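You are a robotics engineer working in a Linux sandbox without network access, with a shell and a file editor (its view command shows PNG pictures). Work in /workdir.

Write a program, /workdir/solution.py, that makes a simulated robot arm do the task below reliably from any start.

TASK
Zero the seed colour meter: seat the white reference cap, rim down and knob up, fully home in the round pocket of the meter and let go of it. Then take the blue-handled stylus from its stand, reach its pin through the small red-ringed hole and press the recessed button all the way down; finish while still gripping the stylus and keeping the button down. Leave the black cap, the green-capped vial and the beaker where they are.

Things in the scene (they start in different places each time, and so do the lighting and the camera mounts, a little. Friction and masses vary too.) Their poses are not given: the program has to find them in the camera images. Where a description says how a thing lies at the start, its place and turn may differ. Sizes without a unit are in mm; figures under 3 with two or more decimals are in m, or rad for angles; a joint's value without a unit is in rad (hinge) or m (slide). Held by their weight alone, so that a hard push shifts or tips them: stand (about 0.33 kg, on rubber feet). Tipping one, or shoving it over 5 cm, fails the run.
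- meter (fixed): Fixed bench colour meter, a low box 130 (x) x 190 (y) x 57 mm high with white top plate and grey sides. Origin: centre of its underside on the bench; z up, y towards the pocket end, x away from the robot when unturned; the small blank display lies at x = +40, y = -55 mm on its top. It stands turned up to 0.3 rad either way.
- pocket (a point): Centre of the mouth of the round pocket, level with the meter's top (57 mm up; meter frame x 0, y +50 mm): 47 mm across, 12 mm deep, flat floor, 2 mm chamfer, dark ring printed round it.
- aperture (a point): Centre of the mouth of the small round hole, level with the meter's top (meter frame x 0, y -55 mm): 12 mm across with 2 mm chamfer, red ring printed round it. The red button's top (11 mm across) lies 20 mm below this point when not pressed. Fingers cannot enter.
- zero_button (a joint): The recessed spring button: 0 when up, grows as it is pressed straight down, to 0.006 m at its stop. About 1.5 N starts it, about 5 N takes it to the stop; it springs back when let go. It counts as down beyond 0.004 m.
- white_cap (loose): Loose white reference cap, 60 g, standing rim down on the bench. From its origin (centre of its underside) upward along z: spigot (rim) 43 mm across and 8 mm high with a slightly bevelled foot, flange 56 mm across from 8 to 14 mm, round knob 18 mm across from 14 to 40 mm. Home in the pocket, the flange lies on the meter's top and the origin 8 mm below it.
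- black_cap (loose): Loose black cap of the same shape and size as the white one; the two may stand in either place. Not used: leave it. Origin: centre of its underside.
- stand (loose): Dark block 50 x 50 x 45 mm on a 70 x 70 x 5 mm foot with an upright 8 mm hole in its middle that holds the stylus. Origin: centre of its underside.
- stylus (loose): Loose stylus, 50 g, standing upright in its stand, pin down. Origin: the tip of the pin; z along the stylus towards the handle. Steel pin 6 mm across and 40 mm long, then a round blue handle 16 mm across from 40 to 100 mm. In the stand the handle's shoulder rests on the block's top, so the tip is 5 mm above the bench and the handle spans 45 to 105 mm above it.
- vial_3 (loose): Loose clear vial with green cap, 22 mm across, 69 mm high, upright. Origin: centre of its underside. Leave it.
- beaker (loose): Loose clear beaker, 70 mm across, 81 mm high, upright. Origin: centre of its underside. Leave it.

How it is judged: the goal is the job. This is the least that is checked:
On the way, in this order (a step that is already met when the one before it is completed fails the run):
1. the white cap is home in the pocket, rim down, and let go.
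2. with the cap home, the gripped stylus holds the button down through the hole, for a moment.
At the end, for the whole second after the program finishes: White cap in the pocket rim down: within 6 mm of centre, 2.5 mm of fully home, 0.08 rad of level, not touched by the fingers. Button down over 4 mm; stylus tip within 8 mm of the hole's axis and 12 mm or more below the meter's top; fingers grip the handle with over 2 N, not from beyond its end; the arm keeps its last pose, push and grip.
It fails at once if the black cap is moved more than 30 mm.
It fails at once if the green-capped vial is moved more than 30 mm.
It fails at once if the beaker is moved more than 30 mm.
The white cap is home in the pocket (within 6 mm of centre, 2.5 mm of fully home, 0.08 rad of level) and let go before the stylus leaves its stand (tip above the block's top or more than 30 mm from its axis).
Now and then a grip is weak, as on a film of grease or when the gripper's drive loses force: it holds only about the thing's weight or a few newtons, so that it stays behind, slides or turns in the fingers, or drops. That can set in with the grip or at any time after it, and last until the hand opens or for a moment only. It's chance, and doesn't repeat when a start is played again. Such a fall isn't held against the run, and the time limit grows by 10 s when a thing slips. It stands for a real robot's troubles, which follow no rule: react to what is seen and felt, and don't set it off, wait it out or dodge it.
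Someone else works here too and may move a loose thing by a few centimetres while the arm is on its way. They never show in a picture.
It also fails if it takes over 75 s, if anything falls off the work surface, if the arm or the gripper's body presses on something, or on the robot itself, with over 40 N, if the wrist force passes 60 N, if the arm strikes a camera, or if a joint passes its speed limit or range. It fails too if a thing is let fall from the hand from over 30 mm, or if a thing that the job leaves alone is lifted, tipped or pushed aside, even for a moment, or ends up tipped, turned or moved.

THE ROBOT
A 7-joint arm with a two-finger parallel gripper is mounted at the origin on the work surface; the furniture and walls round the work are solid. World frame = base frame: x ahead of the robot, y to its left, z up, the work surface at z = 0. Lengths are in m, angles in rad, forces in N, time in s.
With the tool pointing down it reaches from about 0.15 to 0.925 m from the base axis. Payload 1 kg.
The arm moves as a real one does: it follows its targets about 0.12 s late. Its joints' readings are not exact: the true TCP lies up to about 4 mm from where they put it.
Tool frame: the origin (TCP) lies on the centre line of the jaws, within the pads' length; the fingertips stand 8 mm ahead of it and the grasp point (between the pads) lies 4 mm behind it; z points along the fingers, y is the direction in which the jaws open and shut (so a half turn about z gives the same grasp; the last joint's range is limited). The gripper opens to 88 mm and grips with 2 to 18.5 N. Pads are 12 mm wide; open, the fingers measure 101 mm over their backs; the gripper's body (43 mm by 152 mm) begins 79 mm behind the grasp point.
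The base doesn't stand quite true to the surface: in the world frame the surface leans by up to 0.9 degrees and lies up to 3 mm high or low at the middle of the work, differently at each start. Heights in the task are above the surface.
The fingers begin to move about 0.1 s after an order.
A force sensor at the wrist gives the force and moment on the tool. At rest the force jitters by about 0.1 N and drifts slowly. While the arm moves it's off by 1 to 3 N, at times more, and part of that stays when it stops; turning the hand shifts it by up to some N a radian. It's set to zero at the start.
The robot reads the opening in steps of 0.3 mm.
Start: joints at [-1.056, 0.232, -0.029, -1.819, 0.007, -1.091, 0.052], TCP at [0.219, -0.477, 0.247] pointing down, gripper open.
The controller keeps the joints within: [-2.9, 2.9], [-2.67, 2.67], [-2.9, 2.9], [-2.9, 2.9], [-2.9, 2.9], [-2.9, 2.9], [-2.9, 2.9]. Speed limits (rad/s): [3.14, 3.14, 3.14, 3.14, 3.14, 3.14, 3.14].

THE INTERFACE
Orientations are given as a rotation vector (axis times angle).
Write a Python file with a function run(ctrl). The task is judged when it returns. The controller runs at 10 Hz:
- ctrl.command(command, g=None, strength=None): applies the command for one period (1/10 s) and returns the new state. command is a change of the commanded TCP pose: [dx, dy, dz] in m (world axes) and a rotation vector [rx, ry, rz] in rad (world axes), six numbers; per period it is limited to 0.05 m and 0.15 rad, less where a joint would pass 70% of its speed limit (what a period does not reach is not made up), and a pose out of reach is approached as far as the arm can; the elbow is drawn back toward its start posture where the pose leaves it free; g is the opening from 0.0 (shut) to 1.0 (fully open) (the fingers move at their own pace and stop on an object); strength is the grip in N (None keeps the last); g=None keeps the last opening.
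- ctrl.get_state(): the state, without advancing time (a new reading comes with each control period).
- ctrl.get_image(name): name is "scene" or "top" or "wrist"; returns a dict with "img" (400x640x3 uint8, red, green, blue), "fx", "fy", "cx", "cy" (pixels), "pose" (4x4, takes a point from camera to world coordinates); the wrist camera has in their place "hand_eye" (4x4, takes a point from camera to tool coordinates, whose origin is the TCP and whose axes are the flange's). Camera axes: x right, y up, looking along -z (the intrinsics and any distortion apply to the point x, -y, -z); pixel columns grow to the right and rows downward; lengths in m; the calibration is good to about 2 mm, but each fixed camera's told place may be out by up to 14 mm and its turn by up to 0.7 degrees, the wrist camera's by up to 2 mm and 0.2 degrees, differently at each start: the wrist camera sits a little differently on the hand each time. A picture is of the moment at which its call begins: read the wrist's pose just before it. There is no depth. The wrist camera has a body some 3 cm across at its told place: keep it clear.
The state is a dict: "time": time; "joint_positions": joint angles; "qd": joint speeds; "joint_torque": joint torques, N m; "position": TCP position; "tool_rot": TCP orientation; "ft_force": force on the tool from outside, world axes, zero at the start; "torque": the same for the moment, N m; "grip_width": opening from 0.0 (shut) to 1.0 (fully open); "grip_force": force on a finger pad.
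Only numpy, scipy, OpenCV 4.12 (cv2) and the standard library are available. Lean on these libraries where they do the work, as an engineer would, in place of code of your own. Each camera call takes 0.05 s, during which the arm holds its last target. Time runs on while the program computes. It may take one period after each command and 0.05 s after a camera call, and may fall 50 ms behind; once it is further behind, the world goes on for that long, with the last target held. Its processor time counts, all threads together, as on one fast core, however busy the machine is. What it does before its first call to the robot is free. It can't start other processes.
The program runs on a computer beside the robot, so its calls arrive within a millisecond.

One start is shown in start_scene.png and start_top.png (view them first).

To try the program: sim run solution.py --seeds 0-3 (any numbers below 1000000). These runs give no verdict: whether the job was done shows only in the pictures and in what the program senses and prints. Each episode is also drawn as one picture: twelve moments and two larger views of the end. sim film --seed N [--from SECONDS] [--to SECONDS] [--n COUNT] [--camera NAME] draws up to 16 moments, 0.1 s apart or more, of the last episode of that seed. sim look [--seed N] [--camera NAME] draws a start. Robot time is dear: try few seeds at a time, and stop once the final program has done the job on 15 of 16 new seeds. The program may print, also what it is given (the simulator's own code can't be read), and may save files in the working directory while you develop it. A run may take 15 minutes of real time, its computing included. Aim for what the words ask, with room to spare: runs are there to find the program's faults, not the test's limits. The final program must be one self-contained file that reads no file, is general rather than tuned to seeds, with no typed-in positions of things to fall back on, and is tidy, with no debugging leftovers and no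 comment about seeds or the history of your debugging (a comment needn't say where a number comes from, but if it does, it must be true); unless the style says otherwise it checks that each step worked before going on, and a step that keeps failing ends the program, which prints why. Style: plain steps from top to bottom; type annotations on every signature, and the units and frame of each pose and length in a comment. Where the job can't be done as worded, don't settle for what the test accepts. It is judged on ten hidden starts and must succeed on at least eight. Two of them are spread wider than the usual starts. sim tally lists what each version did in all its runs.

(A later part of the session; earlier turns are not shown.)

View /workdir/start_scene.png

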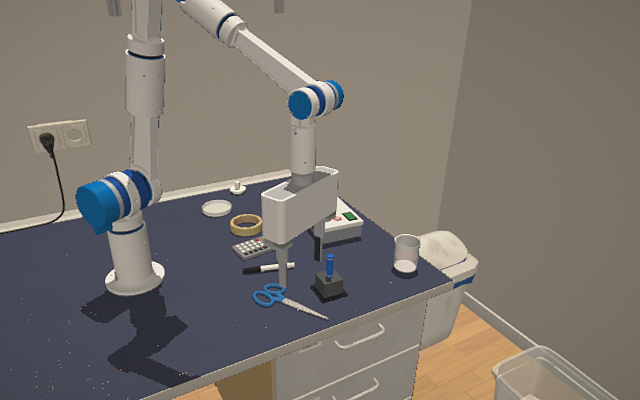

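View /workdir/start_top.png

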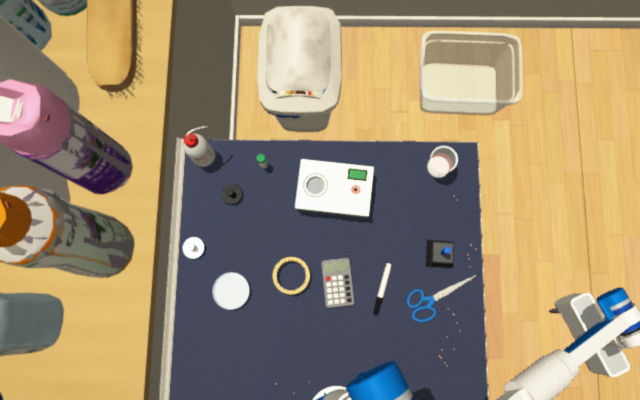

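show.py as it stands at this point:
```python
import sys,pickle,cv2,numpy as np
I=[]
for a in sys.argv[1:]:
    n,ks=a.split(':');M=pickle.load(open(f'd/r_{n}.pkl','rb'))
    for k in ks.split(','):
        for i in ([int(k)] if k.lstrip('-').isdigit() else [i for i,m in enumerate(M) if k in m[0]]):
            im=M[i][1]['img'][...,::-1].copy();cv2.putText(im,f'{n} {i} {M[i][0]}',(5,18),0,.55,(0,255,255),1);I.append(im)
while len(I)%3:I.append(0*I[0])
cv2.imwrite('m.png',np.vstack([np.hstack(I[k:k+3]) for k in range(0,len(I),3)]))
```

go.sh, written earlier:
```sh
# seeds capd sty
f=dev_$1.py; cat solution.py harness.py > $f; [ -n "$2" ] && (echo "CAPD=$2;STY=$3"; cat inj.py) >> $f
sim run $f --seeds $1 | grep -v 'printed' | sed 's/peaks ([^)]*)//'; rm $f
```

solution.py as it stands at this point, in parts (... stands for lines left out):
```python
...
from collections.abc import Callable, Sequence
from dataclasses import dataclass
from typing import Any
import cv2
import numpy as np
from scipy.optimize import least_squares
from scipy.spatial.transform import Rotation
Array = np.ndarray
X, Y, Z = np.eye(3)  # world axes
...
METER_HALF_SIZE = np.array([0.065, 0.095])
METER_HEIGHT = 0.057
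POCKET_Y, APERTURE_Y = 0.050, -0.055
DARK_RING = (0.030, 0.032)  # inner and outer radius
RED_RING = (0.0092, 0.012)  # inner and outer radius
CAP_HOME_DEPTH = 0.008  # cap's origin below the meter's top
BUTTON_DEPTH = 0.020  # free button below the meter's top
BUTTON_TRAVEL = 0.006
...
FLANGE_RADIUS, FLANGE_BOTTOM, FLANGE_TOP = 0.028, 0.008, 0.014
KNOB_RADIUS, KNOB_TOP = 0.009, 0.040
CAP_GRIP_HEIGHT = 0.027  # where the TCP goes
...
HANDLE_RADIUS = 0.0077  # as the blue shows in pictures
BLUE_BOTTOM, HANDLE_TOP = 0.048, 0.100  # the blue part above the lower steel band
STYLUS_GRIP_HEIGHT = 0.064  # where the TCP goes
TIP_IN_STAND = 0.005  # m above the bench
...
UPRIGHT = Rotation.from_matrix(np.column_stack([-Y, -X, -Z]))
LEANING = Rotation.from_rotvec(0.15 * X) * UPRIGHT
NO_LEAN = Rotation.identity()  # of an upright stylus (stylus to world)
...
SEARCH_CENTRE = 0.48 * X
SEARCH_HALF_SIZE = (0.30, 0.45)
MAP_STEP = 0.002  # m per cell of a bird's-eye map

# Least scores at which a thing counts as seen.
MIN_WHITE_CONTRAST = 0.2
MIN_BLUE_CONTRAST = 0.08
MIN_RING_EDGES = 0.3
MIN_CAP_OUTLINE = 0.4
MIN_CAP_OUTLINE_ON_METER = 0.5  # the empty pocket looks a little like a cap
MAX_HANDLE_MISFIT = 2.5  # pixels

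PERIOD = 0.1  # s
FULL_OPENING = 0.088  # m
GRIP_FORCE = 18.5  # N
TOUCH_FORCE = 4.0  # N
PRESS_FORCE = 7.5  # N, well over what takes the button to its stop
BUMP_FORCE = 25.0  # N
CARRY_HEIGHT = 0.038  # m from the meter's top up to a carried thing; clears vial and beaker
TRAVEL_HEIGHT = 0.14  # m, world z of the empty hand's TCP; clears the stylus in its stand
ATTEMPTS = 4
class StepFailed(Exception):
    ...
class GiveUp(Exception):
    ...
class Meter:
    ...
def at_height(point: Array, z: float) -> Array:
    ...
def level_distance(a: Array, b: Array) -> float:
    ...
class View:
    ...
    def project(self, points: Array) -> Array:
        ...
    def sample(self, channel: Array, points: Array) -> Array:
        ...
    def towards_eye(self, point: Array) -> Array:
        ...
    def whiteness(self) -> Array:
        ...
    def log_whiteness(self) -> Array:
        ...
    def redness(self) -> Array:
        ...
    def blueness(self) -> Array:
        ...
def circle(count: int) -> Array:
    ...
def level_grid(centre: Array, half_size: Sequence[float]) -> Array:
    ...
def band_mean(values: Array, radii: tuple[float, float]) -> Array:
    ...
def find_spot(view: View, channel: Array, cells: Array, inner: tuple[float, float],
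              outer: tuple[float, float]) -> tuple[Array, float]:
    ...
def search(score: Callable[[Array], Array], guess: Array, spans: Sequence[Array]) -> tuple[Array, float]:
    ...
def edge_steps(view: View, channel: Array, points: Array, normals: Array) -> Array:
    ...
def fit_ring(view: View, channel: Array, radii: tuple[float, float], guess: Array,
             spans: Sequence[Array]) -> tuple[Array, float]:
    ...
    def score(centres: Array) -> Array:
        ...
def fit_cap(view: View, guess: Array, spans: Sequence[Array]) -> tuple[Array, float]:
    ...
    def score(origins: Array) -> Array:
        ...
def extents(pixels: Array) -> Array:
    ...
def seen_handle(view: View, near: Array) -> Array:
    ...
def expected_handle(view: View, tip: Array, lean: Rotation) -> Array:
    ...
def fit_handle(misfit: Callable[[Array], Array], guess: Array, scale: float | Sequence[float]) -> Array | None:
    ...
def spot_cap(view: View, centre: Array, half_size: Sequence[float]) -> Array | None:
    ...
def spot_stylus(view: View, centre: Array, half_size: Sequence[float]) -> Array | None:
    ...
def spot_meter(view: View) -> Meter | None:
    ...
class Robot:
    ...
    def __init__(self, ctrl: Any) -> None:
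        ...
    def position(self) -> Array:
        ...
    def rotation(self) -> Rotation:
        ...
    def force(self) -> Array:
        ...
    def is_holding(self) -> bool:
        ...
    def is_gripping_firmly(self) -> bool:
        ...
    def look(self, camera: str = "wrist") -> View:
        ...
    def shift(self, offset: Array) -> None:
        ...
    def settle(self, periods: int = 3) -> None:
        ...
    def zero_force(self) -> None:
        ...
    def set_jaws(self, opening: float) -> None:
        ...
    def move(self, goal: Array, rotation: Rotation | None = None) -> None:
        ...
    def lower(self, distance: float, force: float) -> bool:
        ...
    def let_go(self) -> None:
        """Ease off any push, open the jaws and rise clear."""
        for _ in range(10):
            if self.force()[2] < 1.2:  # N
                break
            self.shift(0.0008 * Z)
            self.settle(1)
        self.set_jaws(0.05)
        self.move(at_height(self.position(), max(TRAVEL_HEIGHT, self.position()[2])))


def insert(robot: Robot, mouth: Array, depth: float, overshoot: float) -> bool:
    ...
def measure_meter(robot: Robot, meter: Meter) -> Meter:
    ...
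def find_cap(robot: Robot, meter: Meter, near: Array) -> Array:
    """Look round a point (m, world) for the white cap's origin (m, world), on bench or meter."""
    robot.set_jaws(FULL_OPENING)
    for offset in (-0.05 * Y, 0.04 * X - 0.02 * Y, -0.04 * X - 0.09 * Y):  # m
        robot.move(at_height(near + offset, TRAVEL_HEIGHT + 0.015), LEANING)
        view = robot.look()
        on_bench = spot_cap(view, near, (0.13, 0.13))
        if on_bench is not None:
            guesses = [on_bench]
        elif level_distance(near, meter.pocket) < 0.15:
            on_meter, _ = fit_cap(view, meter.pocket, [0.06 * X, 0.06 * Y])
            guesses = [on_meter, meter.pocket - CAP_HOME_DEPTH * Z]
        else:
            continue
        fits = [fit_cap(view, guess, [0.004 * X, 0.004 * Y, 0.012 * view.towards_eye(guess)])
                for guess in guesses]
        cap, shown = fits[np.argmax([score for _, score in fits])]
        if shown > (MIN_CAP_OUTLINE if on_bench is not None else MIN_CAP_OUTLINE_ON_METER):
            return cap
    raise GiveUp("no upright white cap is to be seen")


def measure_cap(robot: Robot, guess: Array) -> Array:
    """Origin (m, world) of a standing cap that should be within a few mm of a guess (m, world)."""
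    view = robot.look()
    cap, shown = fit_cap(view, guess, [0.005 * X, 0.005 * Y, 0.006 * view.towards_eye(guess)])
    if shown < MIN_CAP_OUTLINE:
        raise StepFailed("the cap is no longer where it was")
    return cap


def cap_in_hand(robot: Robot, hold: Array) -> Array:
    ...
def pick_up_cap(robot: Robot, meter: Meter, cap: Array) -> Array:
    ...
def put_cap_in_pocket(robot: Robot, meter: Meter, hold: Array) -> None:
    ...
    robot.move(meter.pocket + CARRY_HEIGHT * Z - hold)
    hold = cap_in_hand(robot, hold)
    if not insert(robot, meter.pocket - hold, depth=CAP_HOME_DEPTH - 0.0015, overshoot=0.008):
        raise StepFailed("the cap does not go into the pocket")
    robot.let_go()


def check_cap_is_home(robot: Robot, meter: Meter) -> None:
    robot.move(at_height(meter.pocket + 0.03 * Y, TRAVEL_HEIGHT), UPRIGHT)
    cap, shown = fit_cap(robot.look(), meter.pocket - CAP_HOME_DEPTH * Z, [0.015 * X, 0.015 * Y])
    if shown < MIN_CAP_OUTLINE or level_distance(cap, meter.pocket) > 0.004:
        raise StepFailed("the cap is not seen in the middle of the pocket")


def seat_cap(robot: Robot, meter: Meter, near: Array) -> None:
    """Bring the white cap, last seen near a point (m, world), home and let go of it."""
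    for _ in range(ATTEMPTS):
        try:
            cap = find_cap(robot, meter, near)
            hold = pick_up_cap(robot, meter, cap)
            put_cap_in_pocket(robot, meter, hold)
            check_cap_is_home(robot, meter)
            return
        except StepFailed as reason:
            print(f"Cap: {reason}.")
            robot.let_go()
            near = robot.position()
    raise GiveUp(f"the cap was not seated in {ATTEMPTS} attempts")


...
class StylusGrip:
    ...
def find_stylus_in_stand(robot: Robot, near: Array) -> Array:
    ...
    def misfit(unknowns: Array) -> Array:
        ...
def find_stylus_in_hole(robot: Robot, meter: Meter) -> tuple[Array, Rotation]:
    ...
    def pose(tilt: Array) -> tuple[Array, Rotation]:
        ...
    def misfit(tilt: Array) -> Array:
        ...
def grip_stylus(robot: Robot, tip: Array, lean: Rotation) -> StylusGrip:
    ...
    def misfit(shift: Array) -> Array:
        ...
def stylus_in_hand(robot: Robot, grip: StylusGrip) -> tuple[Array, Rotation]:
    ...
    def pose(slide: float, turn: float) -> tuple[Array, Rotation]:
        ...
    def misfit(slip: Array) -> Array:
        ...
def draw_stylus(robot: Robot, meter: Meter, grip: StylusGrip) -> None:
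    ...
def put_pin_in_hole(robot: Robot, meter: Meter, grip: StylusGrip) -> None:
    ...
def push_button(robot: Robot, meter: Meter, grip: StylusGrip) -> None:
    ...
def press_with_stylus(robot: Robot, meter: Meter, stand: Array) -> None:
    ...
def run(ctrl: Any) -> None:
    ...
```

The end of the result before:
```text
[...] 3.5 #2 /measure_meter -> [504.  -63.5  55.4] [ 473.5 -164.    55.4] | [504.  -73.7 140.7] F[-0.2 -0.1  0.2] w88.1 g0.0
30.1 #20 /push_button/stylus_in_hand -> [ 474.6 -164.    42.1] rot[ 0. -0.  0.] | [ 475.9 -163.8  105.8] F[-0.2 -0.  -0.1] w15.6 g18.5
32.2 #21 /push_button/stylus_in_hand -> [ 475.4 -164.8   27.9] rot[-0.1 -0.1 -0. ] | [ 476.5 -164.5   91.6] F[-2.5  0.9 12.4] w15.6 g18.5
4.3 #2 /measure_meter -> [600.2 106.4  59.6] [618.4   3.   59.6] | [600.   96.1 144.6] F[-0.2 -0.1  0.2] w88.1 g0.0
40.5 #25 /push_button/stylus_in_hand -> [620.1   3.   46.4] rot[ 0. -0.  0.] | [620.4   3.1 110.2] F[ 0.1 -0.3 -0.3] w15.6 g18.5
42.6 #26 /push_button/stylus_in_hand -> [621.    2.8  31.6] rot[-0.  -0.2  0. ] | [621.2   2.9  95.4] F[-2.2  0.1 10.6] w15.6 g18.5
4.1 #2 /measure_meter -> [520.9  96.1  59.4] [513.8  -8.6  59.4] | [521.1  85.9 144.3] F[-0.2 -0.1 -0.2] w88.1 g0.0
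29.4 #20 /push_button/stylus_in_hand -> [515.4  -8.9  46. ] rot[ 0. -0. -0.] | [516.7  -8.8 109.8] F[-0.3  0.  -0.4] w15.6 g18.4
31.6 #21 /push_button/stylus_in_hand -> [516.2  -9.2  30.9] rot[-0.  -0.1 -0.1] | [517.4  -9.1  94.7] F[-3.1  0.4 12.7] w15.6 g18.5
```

```bash
cd /workdir; python3 show.py 92535395:9,11,12,13,15,17,19,20,-2; sed -n '25,80p' d/r_92535395.log | grep -v 'measure_cap ->'
```

View /workdir/m.png

```text
15.2 #9 /find_cap/find_spot -> [660.3 205.6  14. ] 0.06 | [529.9  30.8 154.7] F[ 0.2 -0.4  0.3] w88.1 g0.0
15.5 #9 /find_cap/fit_cap -> [530.9  75.5  58. ] 0.44 | [529.9  31.4 154.7] F[ 0.2 -0.1  0. ] w88.1 g0.0
15.5 #9 /find_cap/fit_cap -> [530.8  73.5  56.6] 0.46 | [529.9  31.4 154.7] F[ 0.2 -0.1  0. ] w88.1 g0.0
15.6 #9 /find_cap/fit_cap -> [530.9  73.7  56.4] 0.46 | [530.   31.5 154.8] F[ 0.2 -0.3  0.3] w88.1 g0.0
16.5 #10 /find_cap/find_spot -> [572.3 149.6  14. ] 0.06 | [570.   62.  154.7] F[ 0.3 -0.4  0.1] w88.1 g0.0
16.6 #10 /find_cap/fit_cap -> [532.2  78.   58. ] 0.50 | [570.   62.3 154.7] F[ 0.3 -0.4  0.1] w88.1 g0.0
16.6 #10 /find_cap/fit_cap -> [532.2  75.7  63.3] 0.54 | [570.   62.3 154.7] F[ 0.3 -0.4  0.1] w88.1 g0.0
16.7 #10 /find_cap/fit_cap -> [532.4  76.9  61.5] 0.53 | [570.   62.3 154.7] F[ 0.2 -0.3 -0.1] w88.1 g0.0
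16.7 #10 /find_cap -> [532.2  75.7  63.3] | [570.   62.3 154.7] F[ 0.2 -0.3 -0.1] w88.1 g0.0
18.6 #11 /pick_up_cap/measure_cap/fit_cap -> [530.5  76.3  61.4] 0.53 | [532.2  75.7 128.4] F[ 0.1 -0.1  0.1] w39.9 g0.0
20.1 #11 /pick_up_cap/lower -> False | [530.5  76.2  87.2] F[-0.1 -0.4  0.1] w39.9 g0.0
20.1 #12 /pick_up_cap/measure_cap/fit_cap -> [530.   75.   59.9] 0.54 | [530.5  76.2  87.2] F[ 0.3 -0.5  0.3] w39.9 g0.0
20.6 #13 /pick_up_cap/measure_cap/fit_cap -> [530.   75.3  59.5] 0.59 | [530.8  76.2  87.3] F[ 0.7 -0.5  0.6] w16.3 g18.5
21.3 #14 /pick_up_cap/cap_in_hand/fit_cap -> [530.4  78.9  70.9] 0.47 | [530.2  76.2 101.9] F[ 0.3 -0.3 -0.3] w16.3 g18.5
21.3 #14 /pick_up_cap/cap_in_hand -> [  0.2   2.7 -31. ] | [530.2  76.2 101.9] F[ 0.3 -0.3 -0.3] w16.3 g18.5
22.1 #15 /pick_up_cap/cap_in_hand/fit_cap -> [531.6  79.8  91.7] 0.44 | [531.1  76.2 124.2] F[-0.  -0.2 -0.6] w16.3 g18.5
22.1 #15 /pick_up_cap/cap_in_hand -> [  0.5   3.6 -32.5] | [531.1  76.2 124.2] F[-0.  -0.2 -0.6] w16.3 g18.5
24.6 #15 /pick_up_cap/lower -> True | [531.1  76.3  86.9] F[-0.8 -0.3  3.2] w16.3 g18.5
27.8 #16 /find_cap/find_spot -> [580.6 158.2  14. ] 0.04 | [530.5  25.8 154.7] F[ 0.1 -0.2 -0.1] w88.1 g0.0
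28.1 #16 /find_cap/fit_cap -> [531.2  75.8  58. ] 0.45 | [530.5  25.8 154.7] F[ 0.2 -0.3  0.1] w88.1 g0.0
28.1 #16 /find_cap/fit_cap -> [531.2  75.9  57.8] 0.45 | [530.5  25.8 154.7] F[ 0.2 -0.3  0.1] w88.1 g0.0
28.1 #16 /find_cap/fit_cap -> [531.2  74.7  54.1] 0.45 | [530.5  25.8 154.7] F[ 0.1 -0.5 -0. ] w88.1 g0.0
29.0 #17 /find_cap/find_spot -> [572.6 152.2  14. ] 0.03 | [570.4  56.8 154.9] F[ 0.1 -0.3 -0.1] w88.1 g0.0
29.2 #17 /find_cap/fit_cap -> [532.4  75.   58. ] 0.50 | [570.5  57.  154.9] F[ 0.1 -0.5  0.1] w88.1 g0.0
29.2 #17 /find_cap/fit_cap -> [532.1  74.5  64.8] 0.54 | [570.5  57.  154.9] F[ 0.1 -0.5  0.1] w88.1 g0.0
29.2 #17 /find_cap/fit_cap -> [532.1  76.4  61.4] 0.53 | [570.6  57.  155. ] F[ 0.1 -0.5 -0.2] w88.1 g0.0
29.2 #17 /find_cap -> [532.1  74.5  64.8] | [570.6  57.  155. ] F[ 0.1 -0.5 -0.2] w88.1 g0.0
31.2 #18 /pick_up_cap/measure_cap/fit_cap -> [530.3  76.   61.3] 0.52 | [532.   74.3 129.8] F[ 0.1 -0.3  0.1] w39.9 g0.0
32.6 #18 /pick_up_cap/lower -> False | [530.2  76.2  87.3] F[ 0.2 -0.4 -0.1] w39.9 g0.0
32.6 #19 /pick_up_cap/measure_cap/fit_cap -> [529.8  75.4  59.3] 0.55 | [530.3  76.1  87.3] F[ 0.2 -0.4  0.1] w39.9 g0.0
33.2 #20 /pick_up_cap/measure_cap/fit_cap -> [530.2  75.8  58.7] 0.59 | [530.6  75.9  87.3] F[ 0.9 -0.2  0.6] w16.3 g18.5
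33.8 #21 /pick_up_cap/cap_in_hand/fit_cap -> [528.5  71.8  62.5] 0.47 | [530.   75.9 101.9] F[-0.1 -0.4 -0.7] w16.3 g18.5
33.8 #21 /pick_up_cap/cap_in_hand -> [ -1.4  -4.1 -39.4] | [530.   75.9 101.9] F[-0.1 -0.4 -0.7] w16.3 g18.5
36.0 #21 /pick_up_cap/lower -> False | [531.1  76.   87.1] F[-0.3 -0.   1.6] w16.3 g18.5
39.3 #22 /find_cap/find_spot -> [580.9 157.9  14. ] 0.04 | [530.8  25.5 154.7] F[ 0.2 -0.2 -0.2] w88.1 g0.0
39.6 #22 /find_cap/fit_cap -> [531.2  75.8  58. ] 0.45 | [530.8  25.5 154.7] F[-0.  -0.3 -0.3] w88.1 g0.0
39.6 #22 /find_cap/fit_cap -> [530.6  73.4  63. ] 0.45 | [530.8  25.5 154.7] F[-0.  -0.3 -0.3] w88.1 g0.0
39.7 #22 /find_cap/fit_cap -> [531.2  74.9  54.1] 0.45 | [530.8  25.7 154.7] F[-0.1 -0.3 -0. ] w88.1 g0.0
40.5 #23 /find_cap/find_spot -> [572.9 151.9  14. ] 0.04 | [570.6  56.4 154.8] F[ 0.1 -0.4  0.1] w88.1 g0.0
40.7 #23 /find_cap/fit_cap -> [532.4  74.8  58. ] 0.50 | [570.7  56.6 154.9] F[ 0.2 -0.5  0.2] w88.1 g0.0
40.8 #23 /find_cap/fit_cap -> [532.3  75.5  56.7] 0.51 | [570.8  56.6 154.9] F[ 0.3 -0.5 -0.1] w88.1 g0.0
40.8 #23 /find_cap/fit_cap -> [532.2  76.4  61.3] 0.53 | [570.8  56.6 154.9] F[ 0.3 -0.5 -0.1] w88.1 g0.0
40.8 #23 /find_cap -> [532.2  76.4  61.3] | [570.8  56.6 154.9] F[ 0.3 -0.5 -0.1] w88.1 g0.0
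42.7 #24 /pick_up_cap/measure_cap/fit_cap -> [530.1  75.5  62. ] 0.54 | [532.   76.  126.3] F[ 0.  -0.3  0.3] w39.9 g0.0
44.1 #24 /pick_up_cap/lower -> False | [530.1  75.7  88. ] F[ 0.2 -0.2  0. ] w39.9 g0.0
44.1 #25 /pick_up_cap/measure_cap/fit_cap -> [530.   75.4  59.3] 0.55 | [530.1  75.7  88. ] F[-0.  -0.3  0. ] w39.9 g0.0
44.7 #26 /pick_up_cap/measure_cap/fit_cap -> [530.3  75.8  58.7] 0.59 | [530.5  75.7  88. ] F[ 1.  -0.3  0.7] w16.0 g18.5
```

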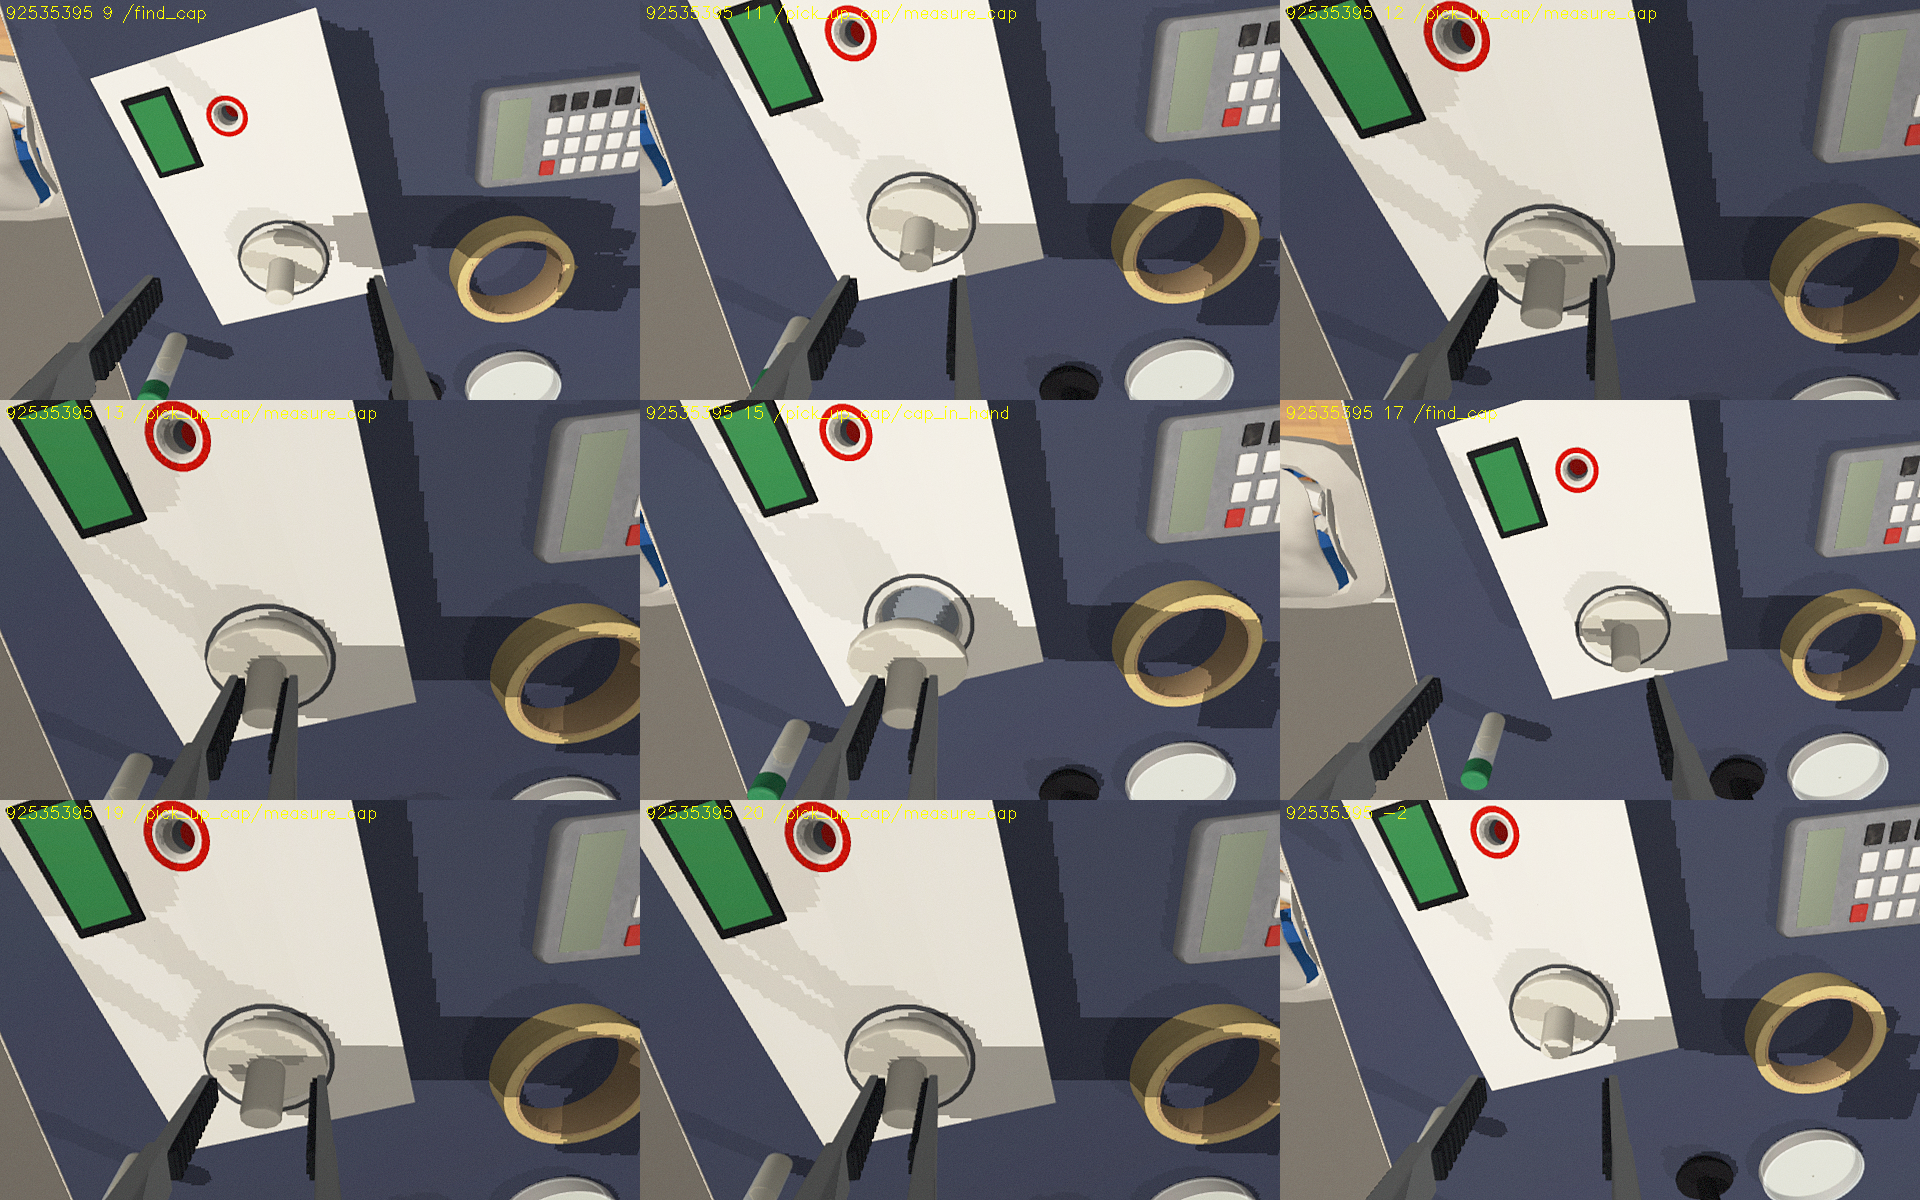

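```bash
cd /workdir; python3 - <<'E'
s=open('solution.py').read()
def rep(a,b):
    global s
    assert s.count(a)==1,a
    s=s.replace(a,b)
a=s.index("    for offset in (-0.05 * Y, 0.04");b=s.index('def measure_cap')
s=s[:a]+'''    on_meter, most_shown = None, MIN_CAP_OUTLINE
    for offset in (-0.05 * Y, 0.04 * X - 0.02 * Y, -0.04 * X - 0.09 * Y):  # m, world
        robot.move(at_height(near + offset, TRAVEL_HEIGHT + 0.015), LEANING)
        view = robot.look()
        rough = spot_cap(view, near, (0.13, 0.13))
        if rough is not None:
            cap, shown = fit_cap(view, rough, [0.004 * X, 0.004 * Y, 0.012 * view.towards_eye(rough)])
            if shown > MIN_CAP_OUTLINE:
                return cap
        if level_distance(near, meter.pocket) < 0.15:
            cap, shown = fit_cap(view, meter.pocket, [0.06 * X, 0.06 * Y])
            if shown > most_shown:
                on_meter, most_shown = cap, shown
    if on_meter is None:
        raise GiveUp("no upright white cap is to be seen")
    return on_meter


'''+s[b:]
rep("MIN_CAP_OUTLINE_ON_METER = 0.5  # the empty pocket looks a little like a cap\n","")
rep('''def check_cap_is_home(''','''def straighten_cap_in_pocket(robot: Robot, meter: Meter) -> None:
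    """Bring home a cap that fell into the pocket and may lie cocked on its edge."""
    above = at_height(meter.pocket, TRAVEL_HEIGHT)
    # Squeezing the knob from two directions stands it upright in the middle.
    for rotation in (UPRIGHT, Rotation.from_rotvec(np.pi / 2 * Z) * UPRIGHT):
        robot.move(above, rotation)
        robot.move(meter.pocket + (CAP_GRIP_HEIGHT + 0.002) * Z)
        robot.zero_force()
        robot.set_jaws(0)
        if not robot.is_holding():
            raise StepFailed("it stands neither on the bench nor in the pocket")
        robot.let_go()

    # Push on the knob with the shut fingers and feel how high it stands.
    on_knob = meter.pocket + (KNOB_TOP - CAP_HOME_DEPTH + FINGERTIP) * Z  # TCP, m, world
    robot.set_jaws(0)
    robot.move(on_knob + 0.011 * Z)
    robot.zero_force()
    if not robot.lower(0.018, TOUCH_FORCE) or robot.position()[2] > on_knob[2] + 0.0025:
        raise StepFailed("it does not settle in the pocket")
    robot.move(above)


def check_cap_is_home(''')
rep('''            hold = pick_up_cap(robot, meter, cap)
            put_cap_in_pocket(robot, meter, hold)
''','''            if level_distance(cap, meter.pocket) < 0.012:
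                straighten_cap_in_pocket(robot, meter)
            else:
                hold = pick_up_cap(robot, meter, cap)
                put_cap_in_pocket(robot, meter, hold)
''')
rep('''def check_cap_is_home(robot: Robot, meter: Meter) -> None:
''','''def check_cap_is_home(robot: Robot, meter: Meter) -> None:
    """Look whether the released cap has stayed in the middle of the pocket."""
    robot.set_jaws(RELEASE_OPENING)
''')
rep("self.set_jaws(0.05)","self.set_jaws(RELEASE_OPENING)")
rep("FULL_OPENING = 0.088  # m\n","FULL_OPENING, RELEASE_OPENING = 0.088, 0.05  # m between the pads\nFINGERTIP = 0.008  # m ahead of the TCP\n")
open('solution.py','w').write(s)
E
mv d/r_* old/; bash go.sh 44 0.04 0.003; bash go.sh 37 0.075 "'weak'";  grep -h 'find_cap ->\|home/fit\|^[0-9.]* #[0-9]* /lower\|measure_meter ->\|in_hole ->' d/r_*.log; python3 show.py $(for f in d/r_*.log; do n=${f#d/r_}; echo ${n%.log}:9,is_home,-2; done)
```

View /workdir/m.png

```text
seed 44: ran (51.87 s, 1.22 s of it while the program computed)
  : {'wrist_N': 13.32, 'joint_speed': 0.38}
    INJECT cap drop 12.6417
    Cap: it slipped out of the fingers.
    The white cap is home.
    INJECT stylus drop 42.1167
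    Stylus: it slipped out of the fingers.
    The button is held on its stop with 12.8 N.
    end 49.5 minF 12.5 weak [31.1]..[31.1] n=1 d/r_95553708
seed 44 drawn, picture: /workdir/pics/film_29_44.png
1 run
seed 37: ran (58.59 s, 1.14 s of it while the program computed)
  : {'wrist_N': 10.23, 'joint_speed': 0.35}
    INJECT cap drop 12.0333
    Cap: it slipped out of the fingers.
    The white cap is home.
    INJECT weak 44.6917
    Stylus: the grip does not hold the button down.
    The button is held on its stop with 10.1 N.
    end 56.2 minF 10.1 weak [30.0]..[49.1] n=45 d/r_95984041
seed 37 drawn, picture: /workdir/pics/film_30_37.png
1 run
4.2 #2 /measure_meter -> [531.4  82.   58. ] [559.6 -19.1  58. ] | [531.6  72.5 142.8] F[ 0.1 -0.3  0. ] w88.1 g0.0
5.7 #3 /find_cap -> [482.7 374.9  -3.5] | [490.4 319.8 155.2] F[-0.  -0.5 -0.2] w88.1 g0.0
18.0 #11 /find_cap -> [532.2  78.3  58. ] | [490.7  -9.1 155.1] F[ 0.2 -0.2  0.1] w88.1 g0.0
30.1 #11 /lower -> True | [531.8  82.   95.4] F[-2.  -0.   8.1] w0.3 g4.1
34.1 #12 /check_cap_is_home/fit_cap -> [532.2  83.8  50. ] 0.59 | [531.7 112.3 139.7] F[ 0.1 -0.2  0. ] w49.9 g0.0
44.3 #20 /find_stylus_in_hole -> [555.9 -21.3  39. ] rot[-13.1  21.8   0. ] | [559.5   1.  167.8] F[ 0.1 -0.3 -0.1] w88.1 g0.0
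4.3 #2 /measure_meter -> [621.9  82.   55.4] [633.6 -22.4  55.4] | [621.5  72.  139.4] F[0.3 0.4 0.1] w88.1 g0.0
5.5 #3 /find_cap -> [480.2 183.1  -4. ] | [487.  132.5 155.5] F[0.3 0.4 0.2] w88.1 g0.0
17.5 #11 /find_cap -> [623.9  80.7  55.4] | [582.5  -8.  155. ] F[0.  0.3 0. ] w88.1 g0.0
29.0 #11 /lower -> True | [622.4  81.9  95.4] F[-2.  -0.5  8.4] w0.3 g4.3
33.0 #12 /check_cap_is_home/fit_cap -> [621.9  84.   47.4] 0.61 | [622.1 112.2 139.6] F[ 0.1  0.2 -0.1] w49.9 g0.0
44.6 #21 /put_pin_in_hole -> None | [635.2 -21.9 106.4] F[ 0.2  0.2 -0.3] w15.6 g18.5
51.7 #24 /find_stylus_in_hole -> [635.2 -21.8  35.4] rot[ 0.6 -0.2  0. ] | [635.3  -1.5 165.4] F[ 0.1  0.1 -0. ] w88.1 g0.0
```

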